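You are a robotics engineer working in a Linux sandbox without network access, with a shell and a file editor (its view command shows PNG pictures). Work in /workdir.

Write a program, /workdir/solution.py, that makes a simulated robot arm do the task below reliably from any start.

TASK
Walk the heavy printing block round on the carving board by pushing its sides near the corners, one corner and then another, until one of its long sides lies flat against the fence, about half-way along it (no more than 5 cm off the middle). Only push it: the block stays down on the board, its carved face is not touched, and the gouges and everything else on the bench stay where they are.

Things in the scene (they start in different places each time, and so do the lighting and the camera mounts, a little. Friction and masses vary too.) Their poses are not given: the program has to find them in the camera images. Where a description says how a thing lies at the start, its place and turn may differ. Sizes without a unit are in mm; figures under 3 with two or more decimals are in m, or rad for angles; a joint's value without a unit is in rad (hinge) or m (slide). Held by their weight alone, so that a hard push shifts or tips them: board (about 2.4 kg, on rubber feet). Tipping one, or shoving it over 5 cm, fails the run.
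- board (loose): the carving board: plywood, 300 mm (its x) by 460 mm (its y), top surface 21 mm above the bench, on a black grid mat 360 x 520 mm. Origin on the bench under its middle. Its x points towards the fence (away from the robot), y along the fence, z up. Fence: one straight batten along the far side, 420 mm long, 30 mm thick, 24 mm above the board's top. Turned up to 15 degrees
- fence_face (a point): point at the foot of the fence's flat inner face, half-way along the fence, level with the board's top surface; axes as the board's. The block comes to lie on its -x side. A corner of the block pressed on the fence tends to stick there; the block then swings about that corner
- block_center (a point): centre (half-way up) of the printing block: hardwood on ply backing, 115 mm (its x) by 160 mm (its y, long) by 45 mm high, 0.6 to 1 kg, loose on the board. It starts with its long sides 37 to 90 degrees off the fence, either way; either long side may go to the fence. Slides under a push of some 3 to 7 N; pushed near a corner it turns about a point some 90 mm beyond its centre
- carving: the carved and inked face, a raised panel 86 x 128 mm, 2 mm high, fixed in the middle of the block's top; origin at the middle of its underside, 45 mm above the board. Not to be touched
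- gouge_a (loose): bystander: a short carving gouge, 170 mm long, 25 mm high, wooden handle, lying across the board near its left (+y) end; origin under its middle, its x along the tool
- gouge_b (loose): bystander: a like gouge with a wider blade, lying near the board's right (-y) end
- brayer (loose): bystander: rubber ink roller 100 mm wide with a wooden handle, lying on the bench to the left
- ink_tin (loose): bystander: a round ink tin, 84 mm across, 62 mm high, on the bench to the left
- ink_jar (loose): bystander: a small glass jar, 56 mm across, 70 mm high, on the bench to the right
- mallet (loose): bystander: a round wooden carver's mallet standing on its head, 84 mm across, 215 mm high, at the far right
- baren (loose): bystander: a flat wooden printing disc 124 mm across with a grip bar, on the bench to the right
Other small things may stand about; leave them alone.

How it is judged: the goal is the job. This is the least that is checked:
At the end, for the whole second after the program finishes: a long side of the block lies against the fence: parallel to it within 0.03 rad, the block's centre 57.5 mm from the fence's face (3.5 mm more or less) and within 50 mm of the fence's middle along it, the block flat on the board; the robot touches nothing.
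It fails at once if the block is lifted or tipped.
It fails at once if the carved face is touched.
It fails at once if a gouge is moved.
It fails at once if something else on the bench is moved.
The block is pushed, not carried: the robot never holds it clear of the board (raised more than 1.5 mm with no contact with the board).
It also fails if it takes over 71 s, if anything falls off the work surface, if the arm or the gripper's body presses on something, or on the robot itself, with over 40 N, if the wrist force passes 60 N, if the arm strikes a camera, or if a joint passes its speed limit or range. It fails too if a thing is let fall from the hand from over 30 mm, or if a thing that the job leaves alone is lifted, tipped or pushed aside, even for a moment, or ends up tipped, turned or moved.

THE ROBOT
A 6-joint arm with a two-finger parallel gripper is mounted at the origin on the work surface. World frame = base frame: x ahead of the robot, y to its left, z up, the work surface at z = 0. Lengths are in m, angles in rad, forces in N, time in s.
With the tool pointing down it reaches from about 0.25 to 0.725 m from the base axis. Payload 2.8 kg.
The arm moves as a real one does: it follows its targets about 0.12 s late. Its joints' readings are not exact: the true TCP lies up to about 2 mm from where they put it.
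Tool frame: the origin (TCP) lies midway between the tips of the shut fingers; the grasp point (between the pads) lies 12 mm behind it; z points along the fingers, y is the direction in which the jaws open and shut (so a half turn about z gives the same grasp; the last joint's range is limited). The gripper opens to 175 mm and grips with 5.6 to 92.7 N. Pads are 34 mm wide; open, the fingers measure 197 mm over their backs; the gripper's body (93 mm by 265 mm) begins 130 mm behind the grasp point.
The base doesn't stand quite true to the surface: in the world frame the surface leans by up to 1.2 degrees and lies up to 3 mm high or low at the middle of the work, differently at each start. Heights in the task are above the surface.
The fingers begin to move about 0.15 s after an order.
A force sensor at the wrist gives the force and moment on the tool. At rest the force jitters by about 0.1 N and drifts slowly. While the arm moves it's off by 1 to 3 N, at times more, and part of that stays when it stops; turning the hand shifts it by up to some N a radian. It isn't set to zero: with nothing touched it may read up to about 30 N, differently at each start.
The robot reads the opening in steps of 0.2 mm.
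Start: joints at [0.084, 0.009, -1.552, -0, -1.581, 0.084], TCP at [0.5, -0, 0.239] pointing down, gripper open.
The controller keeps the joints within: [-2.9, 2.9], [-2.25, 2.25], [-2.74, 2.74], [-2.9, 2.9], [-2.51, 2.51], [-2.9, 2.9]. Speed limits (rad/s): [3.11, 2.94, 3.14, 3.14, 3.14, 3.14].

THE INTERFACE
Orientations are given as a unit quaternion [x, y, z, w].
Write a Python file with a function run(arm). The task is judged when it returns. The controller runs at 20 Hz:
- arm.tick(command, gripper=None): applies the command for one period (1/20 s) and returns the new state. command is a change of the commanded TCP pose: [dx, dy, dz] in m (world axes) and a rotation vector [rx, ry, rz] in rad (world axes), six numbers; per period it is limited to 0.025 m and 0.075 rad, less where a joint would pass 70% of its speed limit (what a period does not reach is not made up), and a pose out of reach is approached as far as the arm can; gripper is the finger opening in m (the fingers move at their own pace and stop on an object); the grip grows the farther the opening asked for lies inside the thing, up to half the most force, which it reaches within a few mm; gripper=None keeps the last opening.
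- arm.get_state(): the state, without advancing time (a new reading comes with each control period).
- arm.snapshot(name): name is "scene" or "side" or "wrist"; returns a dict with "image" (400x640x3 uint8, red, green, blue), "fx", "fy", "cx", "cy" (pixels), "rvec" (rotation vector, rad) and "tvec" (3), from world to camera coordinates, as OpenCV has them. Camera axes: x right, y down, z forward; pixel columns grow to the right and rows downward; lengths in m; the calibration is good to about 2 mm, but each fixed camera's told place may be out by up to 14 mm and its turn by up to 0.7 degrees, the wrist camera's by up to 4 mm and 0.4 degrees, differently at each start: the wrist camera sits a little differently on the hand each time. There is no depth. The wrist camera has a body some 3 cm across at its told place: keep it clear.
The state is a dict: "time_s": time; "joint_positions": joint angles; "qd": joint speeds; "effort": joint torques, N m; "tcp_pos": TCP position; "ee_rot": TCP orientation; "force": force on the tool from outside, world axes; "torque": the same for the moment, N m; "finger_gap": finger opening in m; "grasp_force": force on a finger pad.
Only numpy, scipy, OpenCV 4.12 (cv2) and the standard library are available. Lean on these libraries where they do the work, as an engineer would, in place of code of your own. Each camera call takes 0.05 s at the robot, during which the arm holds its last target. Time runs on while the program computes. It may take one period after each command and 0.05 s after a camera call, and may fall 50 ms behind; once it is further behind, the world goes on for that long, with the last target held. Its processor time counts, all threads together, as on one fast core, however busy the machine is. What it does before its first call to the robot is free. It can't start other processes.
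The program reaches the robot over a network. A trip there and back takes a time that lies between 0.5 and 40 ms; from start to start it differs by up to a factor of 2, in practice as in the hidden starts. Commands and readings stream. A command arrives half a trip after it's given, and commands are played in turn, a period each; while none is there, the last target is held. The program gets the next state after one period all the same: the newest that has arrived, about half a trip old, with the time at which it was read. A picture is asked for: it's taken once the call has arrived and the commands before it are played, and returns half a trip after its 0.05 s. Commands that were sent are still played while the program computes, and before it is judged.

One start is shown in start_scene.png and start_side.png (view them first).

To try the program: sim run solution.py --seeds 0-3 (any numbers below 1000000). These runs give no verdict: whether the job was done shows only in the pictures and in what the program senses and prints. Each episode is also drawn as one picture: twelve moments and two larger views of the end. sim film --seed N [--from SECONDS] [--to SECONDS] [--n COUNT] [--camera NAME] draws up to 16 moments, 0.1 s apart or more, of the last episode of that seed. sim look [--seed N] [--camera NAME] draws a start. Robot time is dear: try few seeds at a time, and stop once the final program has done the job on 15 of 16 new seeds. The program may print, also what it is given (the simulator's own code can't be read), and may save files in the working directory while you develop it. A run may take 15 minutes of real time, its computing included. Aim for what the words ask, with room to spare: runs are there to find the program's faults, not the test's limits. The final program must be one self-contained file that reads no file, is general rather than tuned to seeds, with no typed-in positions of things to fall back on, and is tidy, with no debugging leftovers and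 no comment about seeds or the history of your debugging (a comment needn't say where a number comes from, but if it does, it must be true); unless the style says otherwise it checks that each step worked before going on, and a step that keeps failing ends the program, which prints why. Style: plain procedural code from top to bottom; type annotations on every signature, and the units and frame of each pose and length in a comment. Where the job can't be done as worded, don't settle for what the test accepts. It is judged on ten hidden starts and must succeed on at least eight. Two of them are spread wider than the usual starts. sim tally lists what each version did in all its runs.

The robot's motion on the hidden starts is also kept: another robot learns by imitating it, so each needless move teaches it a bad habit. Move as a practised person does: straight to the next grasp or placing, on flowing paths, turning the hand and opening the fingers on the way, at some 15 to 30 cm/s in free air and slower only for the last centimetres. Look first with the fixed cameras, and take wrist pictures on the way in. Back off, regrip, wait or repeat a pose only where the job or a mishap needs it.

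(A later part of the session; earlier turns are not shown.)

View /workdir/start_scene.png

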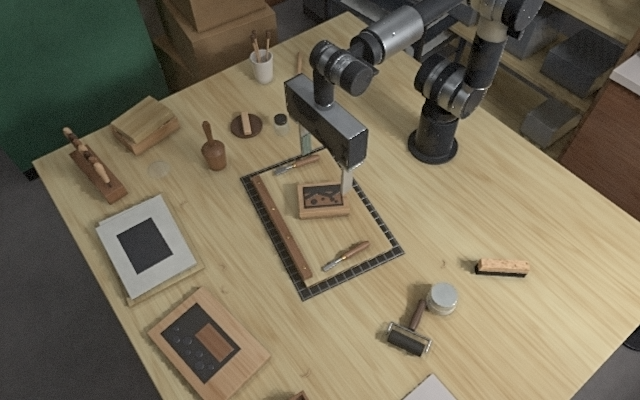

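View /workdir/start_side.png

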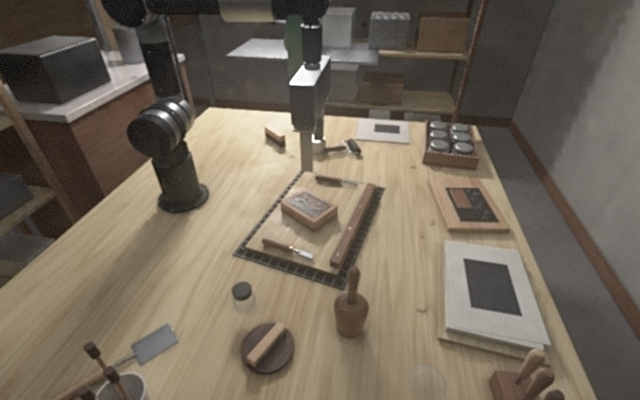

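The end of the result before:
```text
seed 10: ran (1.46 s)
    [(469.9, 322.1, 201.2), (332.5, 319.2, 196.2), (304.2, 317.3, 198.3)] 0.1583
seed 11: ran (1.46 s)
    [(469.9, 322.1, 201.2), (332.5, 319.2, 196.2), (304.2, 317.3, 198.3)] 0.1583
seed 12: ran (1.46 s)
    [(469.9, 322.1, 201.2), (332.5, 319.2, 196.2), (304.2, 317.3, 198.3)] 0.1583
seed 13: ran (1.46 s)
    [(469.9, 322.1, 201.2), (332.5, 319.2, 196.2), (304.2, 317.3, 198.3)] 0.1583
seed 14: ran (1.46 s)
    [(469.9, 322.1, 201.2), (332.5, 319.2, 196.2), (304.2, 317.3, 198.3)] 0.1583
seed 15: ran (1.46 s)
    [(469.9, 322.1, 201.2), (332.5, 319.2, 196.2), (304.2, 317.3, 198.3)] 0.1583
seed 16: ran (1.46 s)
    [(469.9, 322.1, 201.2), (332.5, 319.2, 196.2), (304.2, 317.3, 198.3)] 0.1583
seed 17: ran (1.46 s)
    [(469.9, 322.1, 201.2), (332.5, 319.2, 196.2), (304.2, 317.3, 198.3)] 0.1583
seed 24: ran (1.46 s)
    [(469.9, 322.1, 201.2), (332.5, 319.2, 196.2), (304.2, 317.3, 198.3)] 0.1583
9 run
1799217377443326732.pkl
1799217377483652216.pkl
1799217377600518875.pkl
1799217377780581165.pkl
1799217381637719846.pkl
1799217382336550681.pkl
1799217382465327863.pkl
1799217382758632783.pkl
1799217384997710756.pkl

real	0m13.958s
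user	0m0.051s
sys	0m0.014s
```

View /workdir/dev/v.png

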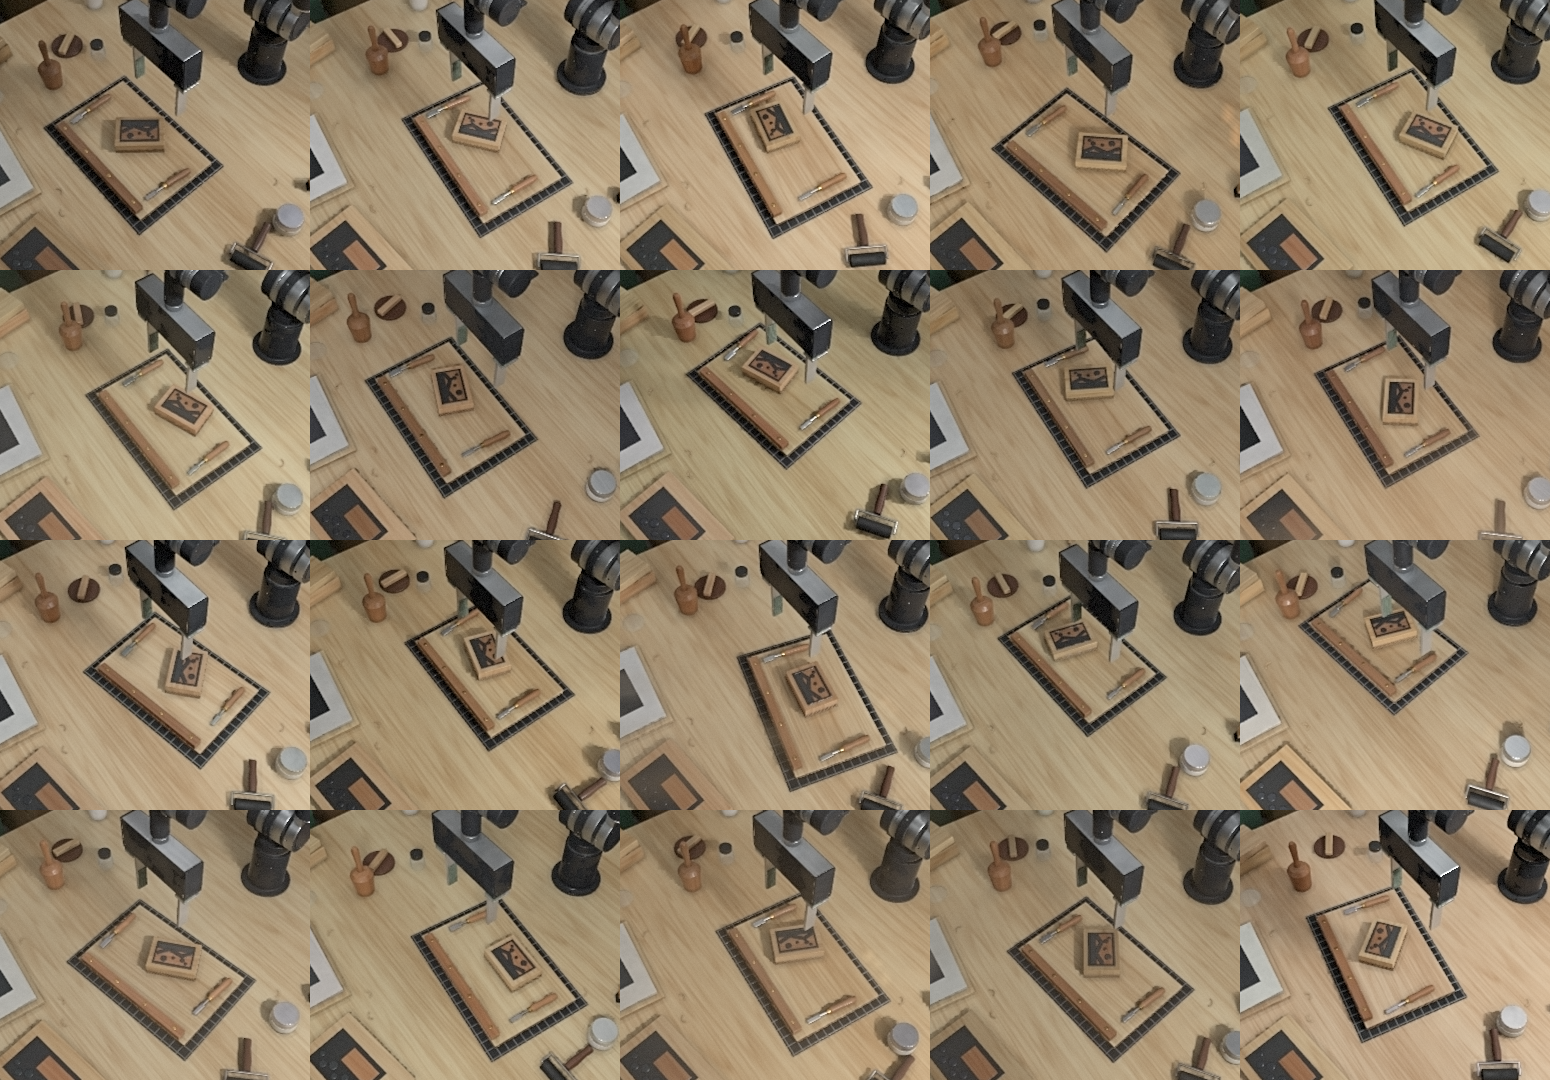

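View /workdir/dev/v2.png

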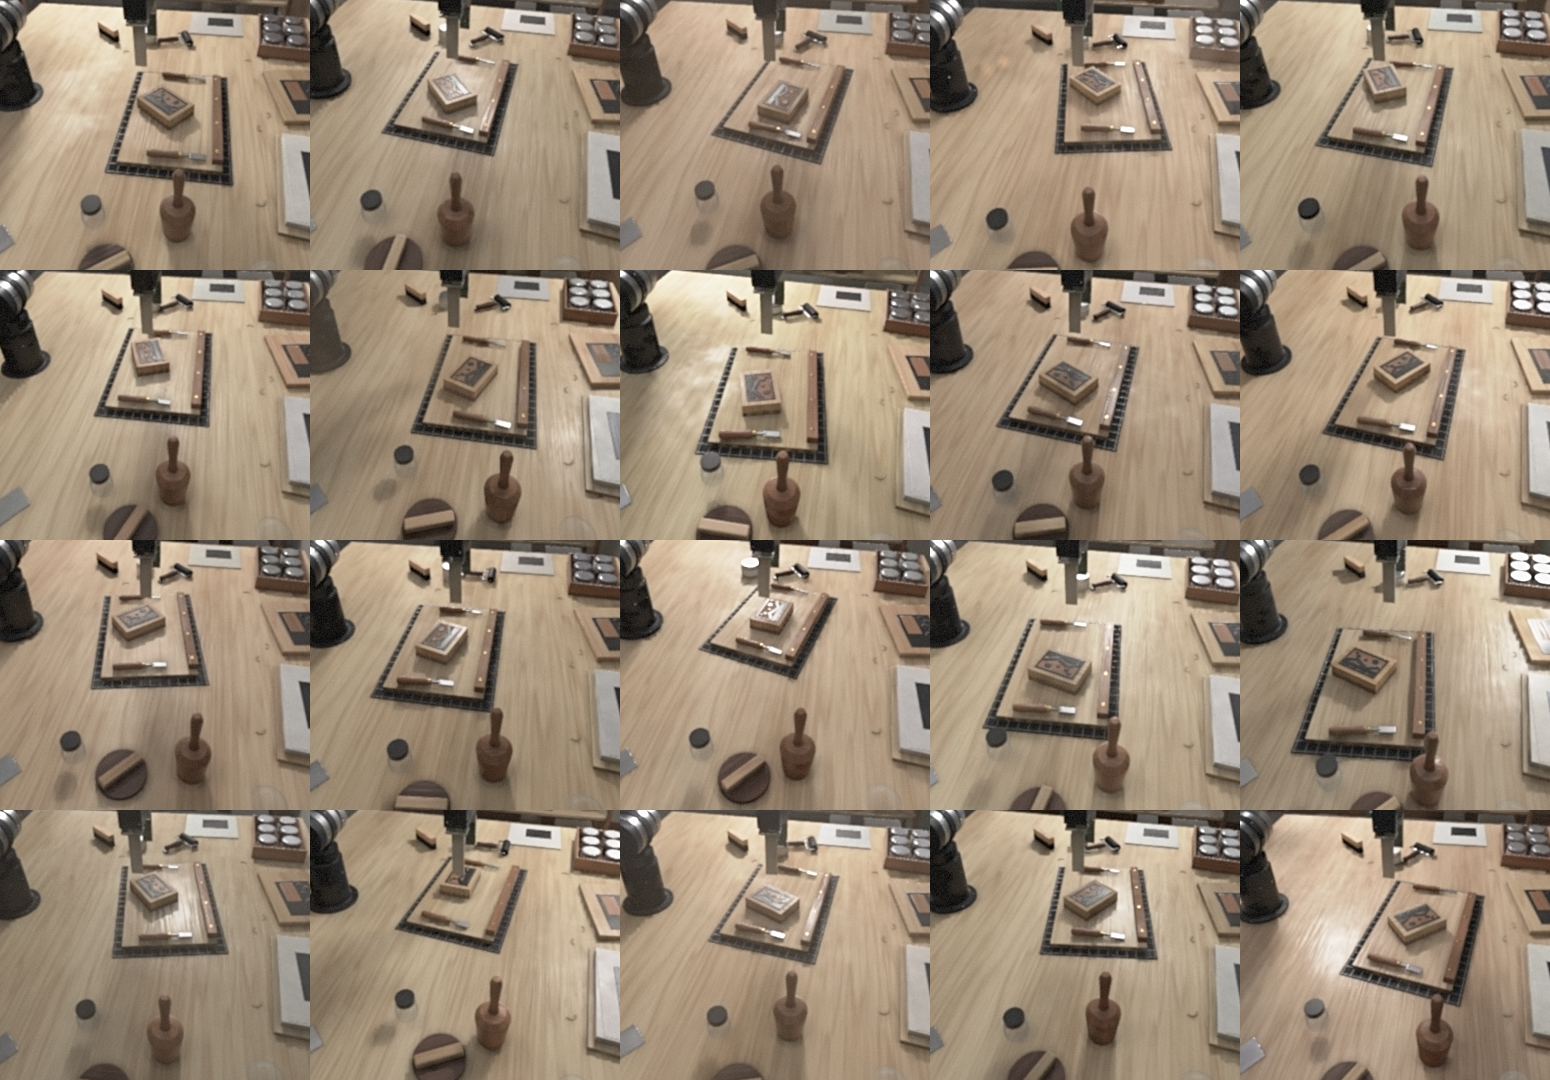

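```bash
cd /workdir/dev; cat > p1_head.py <<'E'
"""Walk a printing block round on a carving board until a long side lies against the fence.

The scene camera finds the board, the block and the gouges; wrist pictures then track the block.
The shut fingers push the block's sides near its corners. Each push is chosen, and steered while it
runs, with a quasi-static pushing model and a table of the cost still to go. The last push swings
the block flat on to the fence and ends when the wrist feels the fence.

Lengths are in m, angles in rad, forces in N, times in s. Frames:
  world  the robot's base frame.
  board  origin in the middle of the board's top surface, x towards the fence, z up.
  block  origin in the middle of the block's underside, y along its long sides, z up.
  tool   origin at the TCP, z along the fingers, x towards the wrist camera.
A planar pose is (x, y, turn) in the board frame. A 4x4 matrix a_from_b takes points of frame b to a.
"""
from types import SimpleNamespace as Record
from typing import Any

import cv2
import numpy as np
from scipy.ndimage import gaussian_filter, gaussian_filter1d, map_coordinates
from scipy.spatial.transform import Rotation

Array = np.ndarray

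# Sizes of the parts (m): half-extents along x and y, and heights above the board's top.
MAT_HALF, MAT_Z = np.array([0.180, 0.260]), -0.019
BOARD_HALF, BOARD_THICKNESS = np.array([0.150, 0.230]), 0.021
FENCE_X, FENCE_Z = 0.115, 0.024  # the fence's inner face (board frame) and its top
BLOCK_HALF, BLOCK_Z = np.array([0.0575, 0.080]), 0.045
CARVING_HALF, CARVING_Z = np.array([0.043, 0.064]), 0.047
GOUGE_HALF_LENGTH, GOUGE_RADIUS = 0.085, 0.0125
TIP_HALF = np.array([0.017, 0.011])  # the shut fingertips, along tool x and y
CORNER_SIGNS = np.array([[1, 1], [-1, 1], [-1, -1], [1, -1]])

E
cat > p2_see.py <<'E'

# ---------------------------------------------------------------- geometry

def turned(vectors: Array, angle: Array | float) -> Array:
    """Planar vectors (..., 2) turned anticlockwise by angle (rad)."""
    cos, sin = np.cos(angle), np.sin(angle)
    x, y = vectors[..., 0], vectors[..., 1]
    return np.stack([cos * x - sin * y, sin * x + cos * y], axis=-1)


def wrapped(angle: Array | float, period: float) -> Array | float:
    """The angle (rad) brought within half a period of zero."""
    return (angle + period / 2) % period - period / 2


def rigid(rotvec: Array, shift: Array) -> Array:
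    """4x4 matrix of a rotation vector (rad) followed by a shift (m)."""
    matrix = np.eye(4)
    matrix[:3, :3] = cv2.Rodrigues(np.asarray(rotvec, float))[0]
    matrix[:3, 3] = shift
    return matrix


def moved(a_from_b: Array, points: Array) -> Array:
    """Points (..., 3) of frame b in frame a (m)."""
    return points @ a_from_b[:3, :3].T + a_from_b[:3, 3]


def box_corners(half: Array, low: float, high: float) -> Array:
    """The eight corners (m) of an upright box about the z axis of its own frame."""
    return np.array([[*(signs * half), z] for signs in CORNER_SIGNS for z in (low, high)])


# ---------------------------------------------------------------- seeing
# An estimate holds a mean and a covariance of fifteen numbers:
#   BOARD  the board's rotation vector (rad) and origin (m) in the world,
#   MOUNT  the error of the camera's told turn (rad) and place (m), in the camera's frame,
#   BLOCK  the block's planar pose (m, m, rad) on the board.
BOARD, MOUNT, BLOCK = slice(0, 6), slice(6, 12), slice(12, 15)


def world_from_board(mean: Array) -> Array:
    return rigid(mean[0:3], mean[3:6])


def board_from_block(mean: Array) -> Array:
    return rigid([0.0, 0.0, mean[14]], [mean[12], mean[13], 0.0])


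def camera_from_board(picture: Record, mean: Array) -> Array:
    return rigid(mean[6:9], mean[9:12]) @ picture.camera_from_world @ world_from_board(mean)


def pixels_of(picture: Record, camera_from_frame: Array, points: Array) -> Array:
    """Pixel (column, row) of each point (m) of some frame."""
    rays = moved(camera_from_frame, points) @ picture.intrinsics.T
    return rays[..., :2] / rays[..., 2:]


def hide(mask: Array, pixels: Array) -> None:
    """Clear the mask over the convex hull of the pixels and a rim round it."""
    hull = cv2.convexHull(np.round(pixels).astype(np.int32))
    cv2.fillConvexPoly(mask, hull, 0)
    cv2.polylines(mask, [hull], True, 0, 9)


def take_picture(arm: Any, name: str) -> Record:
    """A picture's calibration, its colour channels, and a mask of what the hand does not hide."""
    shot, state = arm.snapshot(name), arm.get_state()
    red, green, blue = cv2.split(shot["image"].astype(np.float32))
    picture = Record(
        intrinsics=np.array([[shot["fx"], 0, shot["cx"]], [0, shot["fy"], shot["cy"]], [0, 0, 1]]),
        camera_from_world=rigid(shot["rvec"], shot["tvec"]),
        woodiness=red - blue,  # high on wood; low on ink, mat and steel, also where they glare
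        saturation=(red - blue) / (red + blue + 20),
        redness=(red - green) / (red + green + 20),
        clear=np.ones(red.shape, np.uint8))
    world_from_tool = rigid(Rotation.from_quat(state["ee_rot"]).as_rotvec(), state["tcp_pos"])
    finger = box_corners(np.array([0.020, 0.009]), -0.140, 0.002)  # m, tool axes
    aside = np.array([0.0, state["finger_gap"] / 2 + 0.006, 0.0])
    body = box_corners(np.array([0.052, 0.135]), -0.200, -0.130)
    for part in (finger + aside, finger - aside, body):
        hide(picture.clear, pixels_of(picture, picture.camera_from_world @ world_from_tool, part))
    return picture


def plan_view(picture: Record, channel: Array, camera_from_frame: Array, height: float,
              centre: Array, half: Array, cell: float) -> Array:
    """A channel, less its median, mapped on to the plane z = height of a frame; zero where unseen.

    The map covers centre +- half (m) in cells of the given size (m), columns along x, rows along y.
    """
    origin = centre - half
    frame_from_map = np.array([[cell, 0, origin[0]], [0, cell, origin[1]], [0, 0, height], [0, 0, 1]])
    homography = picture.intrinsics @ camera_from_frame[:3] @ frame_from_map
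    size = tuple(np.round(2 * half / cell).astype(int) + 1)
    view = cv2.warpPerspective(channel, homography, size, flags=cv2.INTER_LINEAR | cv2.WARP_INVERSE_MAP)
    seen = cv2.warpPerspective(picture.clear, homography, size, flags=cv2.WARP_INVERSE_MAP) > 0
    return np.where(seen, view - np.median(view[seen]), 0).astype(np.float32) if seen.any() else 0 * view


def best_match(view: Array, centre: Array, cell: float, boxes: list[tuple], angles: Array) -> tuple[Array, float]:
    """Pose (m, m, rad, in the view's frame) at which a pattern best fits a plan view, and its score.

    The pattern is painted from boxes (x of the middle, half-extents, weight), later over earlier.
    """
    reach = max(np.hypot(abs(x) + half[0], half[1]) for x, half, _ in boxes)
    radius = int(reach / cell) + 1
    axis = np.arange(-radius, radius + 1) * cell
    x_map, y_map = np.meshgrid(axis, axis)
    upright = np.zeros(x_map.shape, np.float32)
    for x, half, weight in boxes:
        upright[(abs(x_map - x) <= half[0]) & (abs(y_map) <= half[1])] = weight
    upright /= abs(upright).sum()
    middle = (np.array(view.shape[::-1]) - 1) / 2
    best_pose, best_score = np.zeros(3), -np.inf
    for angle in angles:
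        spin = cv2.getRotationMatrix2D((radius, radius), -np.degrees(angle), 1.0)
        _, score, _, spot = cv2.minMaxLoc(cv2.matchTemplate(view, cv2.warpAffine(upright, spin, upright.shape),
                                                            cv2.TM_CCORR))
        if score > best_score:
            best_pose, best_score = np.array([*(centre + (np.array(spot) + radius - middle) * cell), angle]), score
    return best_pose, best_score


def outline(half: Array, height: float, count: int) -> tuple[Array, Array]:
    """Points (m) spread over a level rectangle's four sides, and the outward normals there."""
    points, normals = [], []
    for normal in ([1, 0], [0, 1], [-1, 0], [0, -1]):
        along = np.linspace(-0.88, 0.88, count)[:, None] * [-normal[1], normal[0]]
        points.append(np.column_stack([(normal + along) * half, np.full(count, height)]))
        normals.append(np.tile([*normal, 0.0], (count, 1)))
    return np.vstack(points), np.vstack(normals)


MAT_EDGES = outline(MAT_HALF, MAT_Z, 14)
BOARD_EDGES = outline(BOARD_HALF, 0.0, 14)
CARVING_EDGES = outline(CARVING_HALF, CARVING_Z, 12)


def find_edges(picture: Record, clear: Array, camera_from_frame: Array, points: Array, to_wood: Array,
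               reach: float) -> tuple[Array, Array, Array]:
    """Look, up to reach (pixels) across each model edge point, for the step from grey to wood.

    Returns the points that have one, the pixels where it lies, and the image direction across it.
    """
    expected = pixels_of(picture, camera_from_frame, points)
    along = pixels_of(picture, camera_from_frame, points + 0.001 * np.cross([0, 0, 1], to_wood)) - expected
    across = turned(along, np.pi / 2) / np.linalg.norm(along, axis=1, keepdims=True)
    tangent = turned(across, np.pi / 2)
    offsets = np.arange(-reach - 1, reach + 1.25, 0.5)
    rows = expected[:, None] + offsets[:, None] * across[:, None]
    band = (rows[:, :, None] + np.arange(-2, 3)[:, None] * tangent[:, None, None])[..., ::-1]
    profile = map_coordinates(picture.woodiness, np.moveaxis(band, -1, 0), order=1).mean(axis=2)
    slope = gaussian_filter1d(profile, 1.5, axis=1, order=1, mode="nearest")
    peak = slope[:, 1:-1].argmax(axis=1) + 1
    before, top, after = (slope[np.arange(len(peak)), peak + step] for step in (-1, 0, 1))
    offset = offsets[peak] + 0.25 * (before - after) / np.minimum(before + after - 2 * top, -1e-6)
    in_sight = map_coordinates(clear, np.moveaxis(rows[..., ::-1], -1, 0), order=0).all(axis=1)
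    good = in_sight & (top > 2.0) & (top >= np.maximum(before, after))
    return points[good], (expected + offset[:, None] * across)[good], across[good]


def board_edges_in_sight(eye: Array) -> tuple[Array, Array]:
    """Edges of the mat and the board that part grey from wood as seen from eye (m, board frame)."""
    points, normals = MAT_EDGES
    behind = np.sum((points - eye) * normals, axis=1) / eye[2]
    mat = behind < np.where(normals[:, 0] > 0, 0.45, 0.9)  # else the fence or the board covers the mat
    rim_points, rim_normals = BOARD_EDGES
    behind = np.sum((rim_points - eye) * rim_normals, axis=1) / eye[2]
    rim = (behind > 0) & (behind < 0.9) & (rim_normals[:, 0] <= 0)
    return np.vstack([points[mat], rim_points[rim]]), np.vstack([normals[mat], -rim_normals[rim]])


def edge_misfit(mean: Array, picture: Record, board_edges: tuple, block_edges: tuple) -> Array:
    """How far (pixels) each model edge point lies from the edge found for it."""
    camera = camera_from_board(picture, mean)
    points, found, across = (np.vstack(pair) for pair in zip(
        board_edges, (moved(board_from_block(mean), block_edges[0]), *block_edges[1:])))
    return np.sum((pixels_of(picture, camera, points) - found) * across, axis=1)


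def fit_picture(estimate: Record, picture: Record, reaches: tuple, with_block: bool = True) -> tuple[int, int]:
    """Update the estimate from one picture's edges: a robust iterated Kalman step.

    The edges are sought anew for each reach (pixels). Returns how many of the board's and of the
    carving's edge points fit.
    """
    mean, prior = estimate.mean.copy(), np.linalg.inv(estimate.covariance)
    for reach in reaches:
        camera = camera_from_board(picture, mean)
        camera_from_block = camera @ board_from_block(mean)
        clear = picture.clear.copy()
        if with_block:
            hide(clear, pixels_of(picture, camera_from_block, box_corners(BLOCK_HALF, 0.0, BLOCK_Z)))
        edges = (find_edges(picture, clear, camera, *board_edges_in_sight(np.linalg.inv(camera)[:3, 3]), reach),
                 find_edges(picture, picture.clear * with_block, camera_from_block, *CARVING_EDGES, reach))
        start, misfit = mean, edge_misfit(mean, picture, *edges)
        jacobian = np.column_stack([edge_misfit(mean + nudge, picture, *edges) - misfit
                                    for nudge in 1e-6 * np.eye(15)]) / 1e-6
        for tolerance in np.geomspace(reach, 0.8, 6):
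            weighted = jacobian.T / (1 + ((misfit + jacobian @ (mean - start)) / tolerance) ** 2) ** 2
            information = prior + weighted @ jacobian
            mean = start + np.linalg.solve(information, prior @ (estimate.mean - start) - weighted @ misfit)
    estimate.mean, estimate.covariance = mean, np.linalg.inv(information)
    fits = abs(edge_misfit(mean, picture, *edges)) < 1.2
    return int(fits[:len(edges[0][0])].sum()), int(fits[len(edges[0][0]):].sum())


def find_board(picture: Record, centre: Array, spread: float, angles: Array, mount_error: list) -> Record:
    """A first estimate from the mat's black rim, sought within spread (m) of centre (m, world x, y).

    mount_error is the standard deviation of the camera's told turn (rad) and place (m).
    """
    cell = 0.006
    view = plan_view(picture, picture.saturation, picture.camera_from_world, BOARD_THICKNESS / 2,
                     centre, np.full(2, 0.35 + spread), cell)
    rim = [(0.0, MAT_HALF + 0.015, 1.0), (0.0, MAT_HALF, -1.0), (0.0, BOARD_HALF, 1.0), (0.0, BOARD_HALF - 0.015, 0.0)]
    (x, y, turn), _ = best_match(np.clip(view, -0.2, 0.03), centre, cell, rim, angles)
    deviation = [0.012, 0.012, 0.05, 0.02, 0.02, 0.003, *np.repeat(mount_error, 3), 0.01, 0.01, 0.1]
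    estimate = Record(mean=np.array([0, 0, turn, x, y, BOARD_THICKNESS, *np.zeros(9)]),
                      covariance=np.diag(np.square(deviation)))
    estimate.edges_fitted, _ = fit_picture(estimate, picture, (9, 5, 3), with_block=False)
    return estimate


def find_block(views: list[tuple[Record, Record]]) -> Array:
    """The block's planar pose, from its inked panel in (picture, estimate) pairs."""
    cell, centre = 0.003, np.zeros(2)
    view = sum(np.clip(plan_view(picture, picture.saturation, camera_from_board(picture, estimate.mean), CARVING_Z,
                                 centre, BOARD_HALF + 0.03, cell), -0.2, 0.03) for picture, estimate in views)
    panel = [(0.0, CARVING_HALF + 0.012, 1.0), (0.0, CARVING_HALF, -2.0), (0.0, CARVING_HALF - 0.006, -0.3)]
    return best_match(view, centre, cell, panel, np.radians(np.arange(-90, 90, 5)))[0]


def find_gouge(views: list[tuple[Record, Record]], end: float) -> tuple[Array, float]:
    """Planar pose and score of the gouge at the board's +y (end = 1) or -y (end = -1) end.

    It shows as a red-brown handle in line with a grey blade.
    """
    cell, centre, half = 0.002, np.array([0.0, end * (BOARD_HALF[1] - 0.045)]), np.array([0.17, 0.135])
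    view = sum(np.clip(plan_view(picture, picture.redness, camera_from_board(picture, estimate.mean), GOUGE_RADIUS,
                                 centre, half, cell), -0.06, 0.08) for picture, estimate in views)
    x_map, y_map = np.meshgrid(*(np.linspace(c - h, c + h, n) for c, h, n in zip(centre, half, view.shape[::-1])))
    view[(x_map > FENCE_X - 0.01) | (x_map < -BOARD_HALF[0]) | (abs(y_map) > BOARD_HALF[1] - 0.004)] = 0
    shape = [(-0.040, (0.055, 0.020), -0.5), (-0.040, (0.045, 0.011), 1.0), (0.055, (0.030, 0.006), -1.0)]
    return best_match(view, centre, cell, shape, np.radians(np.arange(-20, 21, 2.5)))
E
cat > t1.py <<'E'
import pickle,glob,time,sys
exec(open('p1_head.py').read()+open('p2_see.py').read())
cv2.setNumThreads(1)
class Fake:
    def __init__(s,st,d): s.s=st; s.d=d
    def snapshot(s,n): return s.d[n]
    def get_state(s): return s.s
def starts():
    for f in sorted(glob.glob('st/*.pkl')): yield f[-8:],Fake(*pickle.load(open(f,'rb')))
    s,d=pickle.load(open(f,'rb'))
    for k in range(100,140):
        yield k,Fake(s,{n:dict(d[n],image=cv2.imread(f'lk/{k}_{n}.png')[:,:,::-1]) for n in d})
np.set_printoptions(precision=4,suppress=True,linewidth=200)
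if __name__=='__main__':
  tiles=[];rect=[]
  for name,a in starts():
    t=time.process_time()
    sc=take_picture(a,'scene'); w=take_picture(a,'wrist')
    e0=find_board(sc,np.array([.5,0]),.25,np.radians(np.arange(-30,31,4)),[.007,.008])
    e1=find_board(w,e0.mean[3:5],.06,e0.mean[2]+np.radians([-4,-2,0,2,4]),[.004,.0025])
    V=[(sc,e0),(w,e1)]; t1=time.process_time()
    b=find_block(V); e0.mean[BLOCK]=b; n0=fit_picture(e0,sc,(4,3)); e1.mean[BLOCK]=b; n=fit_picture(e1,w,(6,3))
    t2=time.process_time();g=[find_gouge(V,k) for k in (1,-1)]
    print(name,e0.edges_fitted,e1.edges_fitted,n0,n,e1.mean[BOARD],e1.mean[BLOCK],(e0.mean-e1.mean)[BLOCK],*[(x[0],round(x[1],3)) for x in g],np.round([t1-t,t2-t1,time.process_time()-t2],2))
    cam=camera_from_board(w,e1.mean); im=a.d['wrist']['image'][:,:,::-1].copy()
    H=w.intrinsics@cam[:3]@np.array([[.0005,0,.05],[0,.0005,-.28],[0,0,.024],[0,0,1]])
    rect.append(cv2.warpPerspective(im,H,(300,1120),flags=cv2.INTER_LINEAR|cv2.WARP_INVERSE_MAP))
    im[w.clear==0]//=2
    for P in (MAT_EDGES[0],BOARD_EDGES[0],moved(board_from_block(e1.mean),CARVING_EDGES[0])):
        for p in pixels_of(w,cam,P): cv2.circle(im,tuple(np.round(p).astype(int)),1,(0,255,0),-1)
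    for q,_ in g:
        P=np.c_[turned(CORNER_SIGNS*[.085,.0125],q[2])+q[:2],np.full(4,.0125)]
        cv2.polylines(im,[np.round(pixels_of(w,cam,P)).astype(np.int32)],True,(255,0,0),1)
    tiles.append(im[:300,50:590])
  for k in range(4): cv2.imwrite(f'o{k}.png',np.vstack([np.hstack(tiles[k*12+r*3:k*12+r*3+3]) for r in range(4)]))
  r=np.array(rect).astype(float); m=np.median(r,axis=0); cv2.imwrite('v.png',np.hstack([m]+list(r[:4])).astype(np.uint8))
  prof=m[450:650].mean(0)
  for i in range(100,220,2): print(round(.05+i*.0005,4),prof[i].round())
E
OMP_NUM_THREADS=1 python3 t1.py
```

View /workdir/dev/o0.png

View /workdir/dev/v.png

```text
6732.pkl 40 43 (40, 24) (43, 30) [-0.0101 -0.0051 -0.1906  0.521  -0.159   0.0228] [-0.0063 -0.0218  0.1283] [-0.0001  0.0017 -0.0157] (array([0.008 , 0.204 , 0.0436]), 0.067) (array([ 0.014 , -0.196 ,  0.0873]), 0.04) [0.22 0.04 0.21]
2216.pkl 74 44 (74, 48) (44, 28) [ 0.0031  0.0064 -0.1258  0.4945  0.1698  0.0214] [0.0025 0.0572 0.5306] [0.0016 0.0013 0.0047] (array([0.018 , 0.204 , 0.0873]), 0.055) (array([-0.036 , -0.194 , -0.0873]), 0.018) [0.21 0.05 0.24]
8875.pkl 58 37 (44, 12) (24, 12) [-0.009  -0.0002  0.1949  0.4457 -0.0219  0.0181] [ 0.051  -0.1611 -0.006 ] [0.     0.0063 0.0063] (array([-0.01 ,  0.204,  0.   ]), 0.028) (array([-0.024, -0.202,  0.   ]), 0.016) [0.21 0.04 0.22]
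1165.pkl 47 51 (48, 37) (51, 48) [-0.0008  0.0106 -0.1804  0.5578 -0.1338  0.0183] [ 0.0041 -0.064   0.0749] [0.0018 0.0066 0.0137] (array([-0.014 ,  0.204 , -0.0436]), 0.058) (array([ 0.002 , -0.19  ,  0.0873]), 0.041) [0.21 0.04 0.21]
9846.pkl 68 51 (69, 41) (51, 38) [ 0.0119  0.0062 -0.2339  0.5485  0.0524  0.0207] [-0.0255  0.0288 -0.2217] [-0.0006  0.0031 -0.0106] (array([-0.012 ,  0.204 ,  0.0873]), 0.058) (array([-0.002 , -0.19  ,  0.0873]), 0.043) [0.21 0.04 0.21]
0681.pkl 82 47 (73, 32) (47, 31) [-0.0054  0.0058  0.2251  0.5605  0.1172  0.0219] [-0.0582 -0.0368 -0.2366] [ 0.0007  0.0022 -0.0064] (array([0.006 , 0.2   , 0.0873]), 0.056) (array([-0.016 , -0.204 ,  0.0436]), 0.071) [0.21 0.04 0.21]
7863.pkl 60 52 (60, 33) (52, 19) [-0.0033 -0.005  -0.1816  0.5354  0.003   0.021 ] [ 0.0081 -0.0616  1.4267] [-0.0107  0.0053 -0.0098] (array([-0.006 ,  0.198 , -0.0436]), 0.049) (array([-0.014 , -0.194 ,  0.0436]), 0.028) [0.21 0.04 0.22]
2783.pkl 53 42 (53, 27) (42, 15) [-0.0015 -0.0018 -0.077   0.4788 -0.1058  0.0209] [-0.0364  0.0213 -1.1887] [ 0.0004  0.0049 -0.0113] (array([0.006 , 0.188 , 0.0436]), 0.033) (array([-0.016 , -0.188 , -0.1745]), 0.018) [0.21 0.04 0.21]
0756.pkl 46 42 (38, 14) (33, 12) [ 0.0101 -0.0022 -0.1817  0.4807 -0.122   0.0188] [ 0.0713 -0.1396  0.0003] [ 0.0084 -0.0003 -0.0111] (array([0.01  , 0.196 , 0.1309]), 0.041) (array([ 0.022 , -0.192 , -0.2618]), 0.028) [0.21 0.04 0.21]
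100 79 49 (74, 45) (49, 45) [-0.0045  0.0097  0.0141  0.5956 -0.0372  0.0198] [-0.0391  0.005   0.8662] [0.0037 0.0022 0.0023] (array([ 0.012 ,  0.2   , -0.0873]), 0.044) (array([ 0.018 , -0.196 ,  0.0436]), 0.046) [0.22 0.04 0.21]
101 61 46 (61, 31) (46, 20) [-0.0057 -0.0101 -0.0742  0.4922  0.0448  0.0197] [-0.0142 -0.0484  0.7485] [ 0.0001  0.0008 -0.019 ] (array([0.02  , 0.192 , 0.0436]), 0.046) (array([ 0.026 , -0.198 , -0.0873]), 0.036) [0.23 0.04 0.22]
102 63 52 (63, 43) (52, 39) [ 0.0041  0.0033 -0.1831  0.5432  0.0409  0.0173] [-0.0009 -0.0724 -0.1059] [0.0029 0.0031 0.0216] (array([-0.028 ,  0.192 ,  0.0436]), 0.056) (array([ 0.026 , -0.19  , -0.0873]), 0.039) [0.22 0.04 0.22]
103 81 52 (76, 47) (52, 34) [-0.0016 -0.0023  0.1726  0.5727  0.0634  0.0188] [-0.0452  0.0343  0.6714] [ 0.0003  0.0006 -0.002 ] (array([0.006 , 0.196 , 0.0873]), 0.052) (array([-0.014 , -0.19  , -0.0873]), 0.05) [0.21 0.04 0.22]
104 56 49 (52, 34) (49, 18) [ 0.003   0.0073 -0.1022  0.5144  0.0194  0.0203] [-0.0466  0.0424  0.5772] [-0.001   0.0019 -0.0065] (array([0.026 , 0.198 , 0.1309]), 0.061) (array([ 0.018, -0.196,  0.   ]), 0.042) [0.21 0.04 0.22]
105 61 50 (54, 35) (50, 19) [-0.0031  0.0066  0.0037  0.5199  0.0275  0.0222] [-0.0457  0.0121  0.3546] [-0.      0.0027 -0.0102] (array([0.004 , 0.194 , 0.0873]), 0.048) (array([-0.024, -0.2  ,  0.   ]), 0.039) [0.22 0.04 0.22]
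106 70 47 (67, 43) (47, 47) [ 0.006  -0.0088 -0.0254  0.6003 -0.0448  0.021 ] [-0.0449 -0.0341 -0.3816] [ 0.0087  0.0041 -0.0047] (array([-0.02  ,  0.19  , -0.0873]), 0.057) (array([ 0.016 , -0.202 , -0.0873]), 0.057) [0.21 0.04 0.21]
107 58 47 (58, 33) (48, 23) [-0.008   0.0043  0.1154  0.5102 -0.0905  0.0192] [-0.031  -0.0409  0.2261] [0.0034 0.0047 0.02  ] (array([-0.03  ,  0.202 , -0.0436]), 0.042) (array([-0.034 , -0.204 ,  0.1745]), 0.045) [0.26 0.04 0.21]
108 56 44 (56, 33) (44, 9) [ 0.0038 -0.0092 -0.0845  0.4974 -0.034   0.0202] [-0.0069 -0.0602  1.115 ] [-0.0104  0.0059  0.0062] (array([-0.012,  0.2  ,  0.   ]), 0.035) (array([-0.01  , -0.198 , -0.1745]), 0.03) [0.22 0.04 0.22]
109 54 53 (56, 42) (53, 34) [-0.0212 -0.0082 -0.0943  0.5351 -0.0575  0.023 ] [-0.0147  0.0321 -0.5815] [ 0.0008  0.0031 -0.008 ] (array([0.004, 0.204, 0.   ]), 0.059) (array([ 0.01  , -0.198 ,  0.0436]), 0.04) [0.22 0.04 0.21]
110 65 43 (48, 14) (30, 14) [-0.002  -0.0119  0.1797  0.485   0.0311  0.0218] [ 0.0381 -0.166  -0.0027] [0.0085 0.0081 0.0007] (array([-0.028 ,  0.194 ,  0.0436]), 0.031) (array([-0.03  , -0.198 ,  0.0436]), 0.044) [0.22 0.04 0.21]
111 59 38 (59, 11) (27, 12) [-0.0081 -0.0007 -0.0112  0.4535 -0.0235  0.0221] [ 0.078   0.1638 -0.001 ] [ 0.008  -0.0127  0.0161] (array([0.01  , 0.19  , 0.0436]), 0.035) (array([-0.01  , -0.19  , -0.0873]), 0.019) [0.22 0.04 0.21]
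112 68 48 (68, 44) (48, 26) [ 0.0005 -0.0081 -0.2413  0.507   0.1099  0.0185] [-0.005  -0.0226  0.0324] [-0.0006  0.0015 -0.0036] (array([-0.018 ,  0.2   ,  0.0873]), 0.051) (array([ 0.03  , -0.192 ,  0.0436]), 0.03) [0.23 0.04 0.21]
113 46 44 (53, 26) (44, 10) [-0.0095  0.0033  0.0476  0.4788 -0.1093  0.0214] [ 0.0095 -0.0629  1.2423] [-0.0099  0.009   0.0011] (array([-0.036 ,  0.2   ,  0.0436]), 0.029) (array([-0.022, -0.196,  0.   ]), 0.03) [0.22 0.04 0.21]
114 47 33 (38, 13) (26, 8) [-0.0082 -0.0027  0.0983  0.4727 -0.1835  0.0198] [ 0.0777 -0.1515  0.0015] [-0.0059  0.0083 -0.0172] (array([ 0.028 ,  0.19  , -0.0873]), 0.022) (array([ 0.002 , -0.196 ,  0.0436]), 0.035) [0.23 0.04 0.21]
115 74 53 (69, 39) (53, 33) [-0.0038  0.0037  0.1532  0.5671  0.0639  0.0172] [-0.047   0.0207  0.5079] [ 0.0028  0.0019 -0.0064] (array([-0.016 ,  0.194 , -0.0436]), 0.04) (array([-0.012 , -0.202 ,  0.0436]), 0.057) [0.22 0.04 0.22]
116 69 48 (63, 36) (48, 16) [ 0.005  -0.0068 -0.1268  0.501   0.1263  0.0211] [-0.0441  0.0301  0.0189] [-0.0011  0.0015 -0.0096] (array([0.  , 0.19, 0.  ]), 0.05) (array([-0.01  , -0.194 , -0.0436]), 0.031) [0.23 0.04 0.21]
117 66 48 (66, 11) (35, 13) [ 0.004   0.0011 -0.1115  0.5059  0.0709  0.0194] [ 0.0744  0.1531 -0.0011] [0.0061 0.0014 0.0059] (array([0.02 , 0.198, 0.   ]), 0.045) (array([-0.01  , -0.188 , -0.1309]), 0.027) [0.23 0.04 0.22]
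118 76 54 (76, 40) (54, 32) [0.0057 0.0024 0.1226 0.547  0.0715 0.0195] [-0.0327 -0.0241 -0.7261] [ 0.0003  0.0034 -0.0062] (array([0.006, 0.192, 0.   ]), 0.044) (array([-0.002 , -0.19  , -0.0873]), 0.058) [0.24 0.04 0.21]
119 65 49 (64, 41) (49, 48) [-0.0012  0.0021 -0.1887  0.5913 -0.0464  0.0204] [-0.0133 -0.0139 -0.7297] [0.0016 0.0012 0.0105] (array([-0.006 ,  0.204 ,  0.0873]), 0.066) (array([-0.016 , -0.194 , -0.0436]), 0.047) [0.21 0.04 0.22]
120 52 53 (51, 40) (53, 39) [-0.0129  0.0043  0.0671  0.5341 -0.1528  0.0186] [-0.0025 -0.046   0.6603] [0.0016 0.0034 0.0093] (array([0.032, 0.198, 0.   ]), 0.052) (array([-0.006 , -0.2   , -0.0436]), 0.043) [0.25 0.04 0.21]
121 75 41 (75, 41) (41, 35) [ 0.0008  0.0018 -0.1213  0.529   0.1937  0.0219] [-0.0013  0.0196 -0.7439] [0.0003 0.0004 0.0005] (array([0.02  , 0.2   , 0.0873]), 0.067) (array([-0.036 , -0.19  , -0.0436]), 0.036) [0.21 0.04 0.22]
122 74 53 (73, 41) (53, 47) [-0.0112 -0.0002  0.0827  0.5656 -0.086   0.0191] [-0.0098 -0.0073 -0.5611] [ 0.0003  0.0043 -0.0083] (array([0.006, 0.19 , 0.   ]), 0.052) (array([-0.018 , -0.194 ,  0.0436]), 0.051) [0.22 0.04 0.22]
123 55 50 (55, 38) (50, 24) [ 0.0044  0.0044 -0.1608  0.5246 -0.0169  0.0224] [-0.0387 -0.0267 -1.3674] [ 0.0018  0.0046 -0.0215] (array([ 0.01  ,  0.202 , -0.0436]), 0.067) (array([ 0.02, -0.2 ,  0.  ]), 0.043) [0.22 0.04 0.21]
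124 61 41 (46, 13) (28, 12) [0.0018 0.0098 0.2097 0.4731 0.008  0.0192] [ 0.063  -0.1637  0.0004] [-0.0082  0.006  -0.0127] (array([0.016, 0.194, 0.   ]), 0.035) (array([-0.012 , -0.204 , -0.0436]), 0.04) [0.23 0.04 0.21]
125 76 53 (63, 41) (53, 23) [ 0.0063 -0.0041 -0.1675  0.55    0.1006  0.0205] [-0.07    0.0074  0.038 ] [-0.0003  0.0017 -0.0091] (array([-0.018 ,  0.19  ,  0.0873]), 0.058) (array([-0.024 , -0.192 , -0.0873]), 0.034) [0.23 0.04 0.21]
126 80 50 (80, 31) (50, 48) [-0.0164  0.0014  0.2362  0.5822  0.0044  0.0202] [-0.0184 -0.046   0.3642] [ 0.0014  0.0008 -0.0094] (array([ 0.002 ,  0.19  , -0.0873]), 0.054) (array([-0.032 , -0.198 , -0.0436]), 0.066) [0.22 0.04 0.21]
127 79 52 (73, 41) (52, 44) [-0.0013 -0.0088  0.1988  0.5713 -0.0313  0.0181] [-0.0383 -0.0306  0.0202] [ 0.0008  0.0033 -0.015 ] (array([-0.014 ,  0.19  , -0.0873]), 0.044) (array([ 0.016 , -0.198 , -0.0436]), 0.064) [0.22 0.04 0.22]
128 50 35 (51, 37) (35, 11) [ 0.0008  0.007  -0.1685  0.505  -0.0818  0.0196] [-0.001  -0.0479 -0.2631] [-0.0034 -0.0058 -0.0125] (array([-0.036 ,  0.2   ,  0.0436]), 0.045) (array([ 0.032 , -0.206 ,  0.1745]), 0.03) [0.22 0.04 0.21]
129 74 49 (74, 31) (49, 22) [-0.0024 -0.0088  0.1877  0.5836 -0.1129  0.0199] [-0.0055 -0.0432 -0.1438] [-0.002  -0.009  -0.0439] (array([0.014 , 0.194 , 0.1309]), 0.06) (array([-0.038 , -0.196 ,  0.0873]), 0.058) [0.23 0.04 0.22]
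130 55 44 (46, 14) (31, 13) [ 0.0027 -0.0016 -0.0473  0.4867  0.0209  0.0214] [ 0.0694 -0.1617 -0.0001] [ 0.0062  0.0116 -0.0004] (array([0.006 , 0.188 , 0.0873]), 0.039) (array([ 0.004 , -0.2   , -0.0436]), 0.032) [0.21 0.04 0.21]
131 58 51 (59, 41) (51, 24) [-0.0043  0.003  -0.1783  0.5592 -0.0401  0.0194] [-0.0171  0.018  -0.0349] [0.0034 0.0181 0.0047] (array([0.    , 0.202 , 0.0436]), 0.064) (array([ 0.006 , -0.202 , -0.1309]), 0.048) [0.23 0.04 0.21]
132 54 46 (56, 43) (46, 48) [-0.0126 -0.0034  0.0217  0.5772 -0.0976  0.0222] [-0.0057 -0.0206 -0.0161] [0.0094 0.0042 0.0136] (array([-0.018 ,  0.2   ,  0.0873]), 0.055) (array([-0.034 , -0.196 , -0.0436]), 0.046) [0.23 0.04 0.21]
133 70 56 (70, 45) (56, 47) [-0.0088 -0.0037  0.0293  0.5529 -0.0267  0.0213] [-0.009   0.0594  0.1028] [-0.0015  0.0018 -0.0055] (array([-0.002 ,  0.198 ,  0.0873]), 0.053) (array([-0.024, -0.196,  0.   ]), 0.052) [0.23 0.05 0.23]
134 56 46 (41, 18) (30, 15) [ 0.0051  0.0106  0.1294  0.5095 -0.0485  0.0176] [ 0.0538 -0.1526 -1.5906] [ 0.0122 -0.0196  0.0101] (array([-0.028,  0.194,  0.   ]), 0.035) (array([-0.034 , -0.198 , -0.1309]), 0.042) [0.22 0.04 0.21]
135 66 38 (48, 16) (29, 2) [-0.0076  0.0061  0.24    0.4821 -0.0135  0.0176] [ 0.056  -0.1575 -1.5626] [ 0.0115  0.0165 -0.0235] (array([ 0.014 ,  0.198 , -0.0436]), 0.031) (array([-0.024, -0.192,  0.   ]), 0.038) [0.26 0.04 0.21]
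136 60 40 (49, 21) (27, 17) [ 0.0026  0.0033  0.1688  0.4804 -0.0469  0.0187] [ 0.077  -0.1555  0.0004] [ 0.0114  0.0023 -0.0092] (array([0.016 , 0.192 , 0.0873]), 0.035) (array([ 0.006 , -0.206 ,  0.1309]), 0.046) [0.24 0.04 0.21]
137 55 46 (56, 32) (45, 24) [-0.0121 -0.0053  0.0541  0.4963 -0.0952  0.0198] [-0.0041  0.0271 -0.5132] [ 0.0014  0.0046 -0.0123] (array([-0.034 ,  0.198 ,  0.0873]), 0.034) (array([ 0.02 , -0.196,  0.   ]), 0.049) [0.22 0.04 0.21]
138 70 47 (54, 7) (38, 6) [-0.0008  0.0028  0.2107  0.5019  0.1413  0.0191] [ 0.0608 -0.1673 -1.6545] [0.0077 0.0165 0.1066] (array([-0.036 ,  0.2   , -0.0436]), 0.034) (array([-0.026 , -0.2   , -0.0436]), 0.048) [0.22 0.04 0.21]
139 70 49 (70, 38) (49, 27) [ 0.0017  0.011  -0.2186  0.5186  0.0952  0.0217] [-0.0078 -0.0347  1.428 ] [ 0.002  0.004 -0.012] (array([ 0.014 ,  0.2   , -0.0436]), 0.054) (array([-0.02  , -0.19  , -0.0436]), 0.023) [0.21 0.04 0.21]
0.1 [130. 156. 175.]
0.101 [130. 156. 175.]
0.102 [129. 154. 173.]
0.103 [126. 151. 170.]
0.104 [124. 149. 168.]
0.105 [123. 148. 167.]
0.106 [121. 146. 164.]
0.107 [118. 144. 161.]
0.108 [115. 141. 158.]
0.109 [113. 137. 156.]
0.11 [111. 134. 152.]
0.111 [108. 130. 148.]
0.112 [105. 126. 144.]
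0.113 [ 99. 120. 138.]
0.114 [ 90. 109. 133.]
0.115 [ 83. 102. 125.]
0.116 [ 78.  97. 122.]
0.117 [ 74.  94. 120.]
0.118 [ 70.  90. 117.]
0.119 [ 72.  92. 121.]
0.12 [ 76.  96. 126.]
0.121 [ 84. 104. 135.]
0.122 [ 87. 108. 139.]
0.123 [ 87. 108. 141.]
0.124 [ 86. 107. 141.]
0.125 [ 86. 108. 142.]
0.126 [ 86. 108. 142.]
0.127 [ 86. 108. 142.]
0.128 [ 86. 107. 141.]
0.129 [ 86. 107. 142.]
0.13 [ 86. 108. 142.]
0.131 [ 86. 108. 142.]
0.132 [ 87. 108. 143.]
0.133 [ 87. 109. 143.]
0.134 [ 87. 108. 143.]
0.135 [ 86. 108. 142.]
0.136 [ 86. 108. 142.]
0.137 [ 86. 107. 142.]
0.138 [ 86. 107. 142.]
0.139 [ 86. 107. 142.]
0.14 [ 87. 108. 142.]
0.141 [ 87. 109. 143.]
0.142 [ 87. 108. 142.]
0.143 [ 85. 107. 141.]
0.144 [ 84. 106. 140.]
0.145 [ 86. 107. 140.]
0.146 [ 88. 107. 140.]
0.147 [ 92. 110. 140.]
0.148 [ 96. 113. 140.]
0.149 [ 86. 100. 123.]
0.15 [55. 66. 83.]
0.151 [35. 41. 53.]
0.152 [33. 37. 45.]
0.153 [37. 39. 44.]
0.154 [40. 41. 44.]
0.155 [41. 42. 44.]
0.156 [42. 43. 44.]
0.157 [43. 44. 45.]
0.158 [45. 45. 46.]
0.159 [50. 51. 53.]
```

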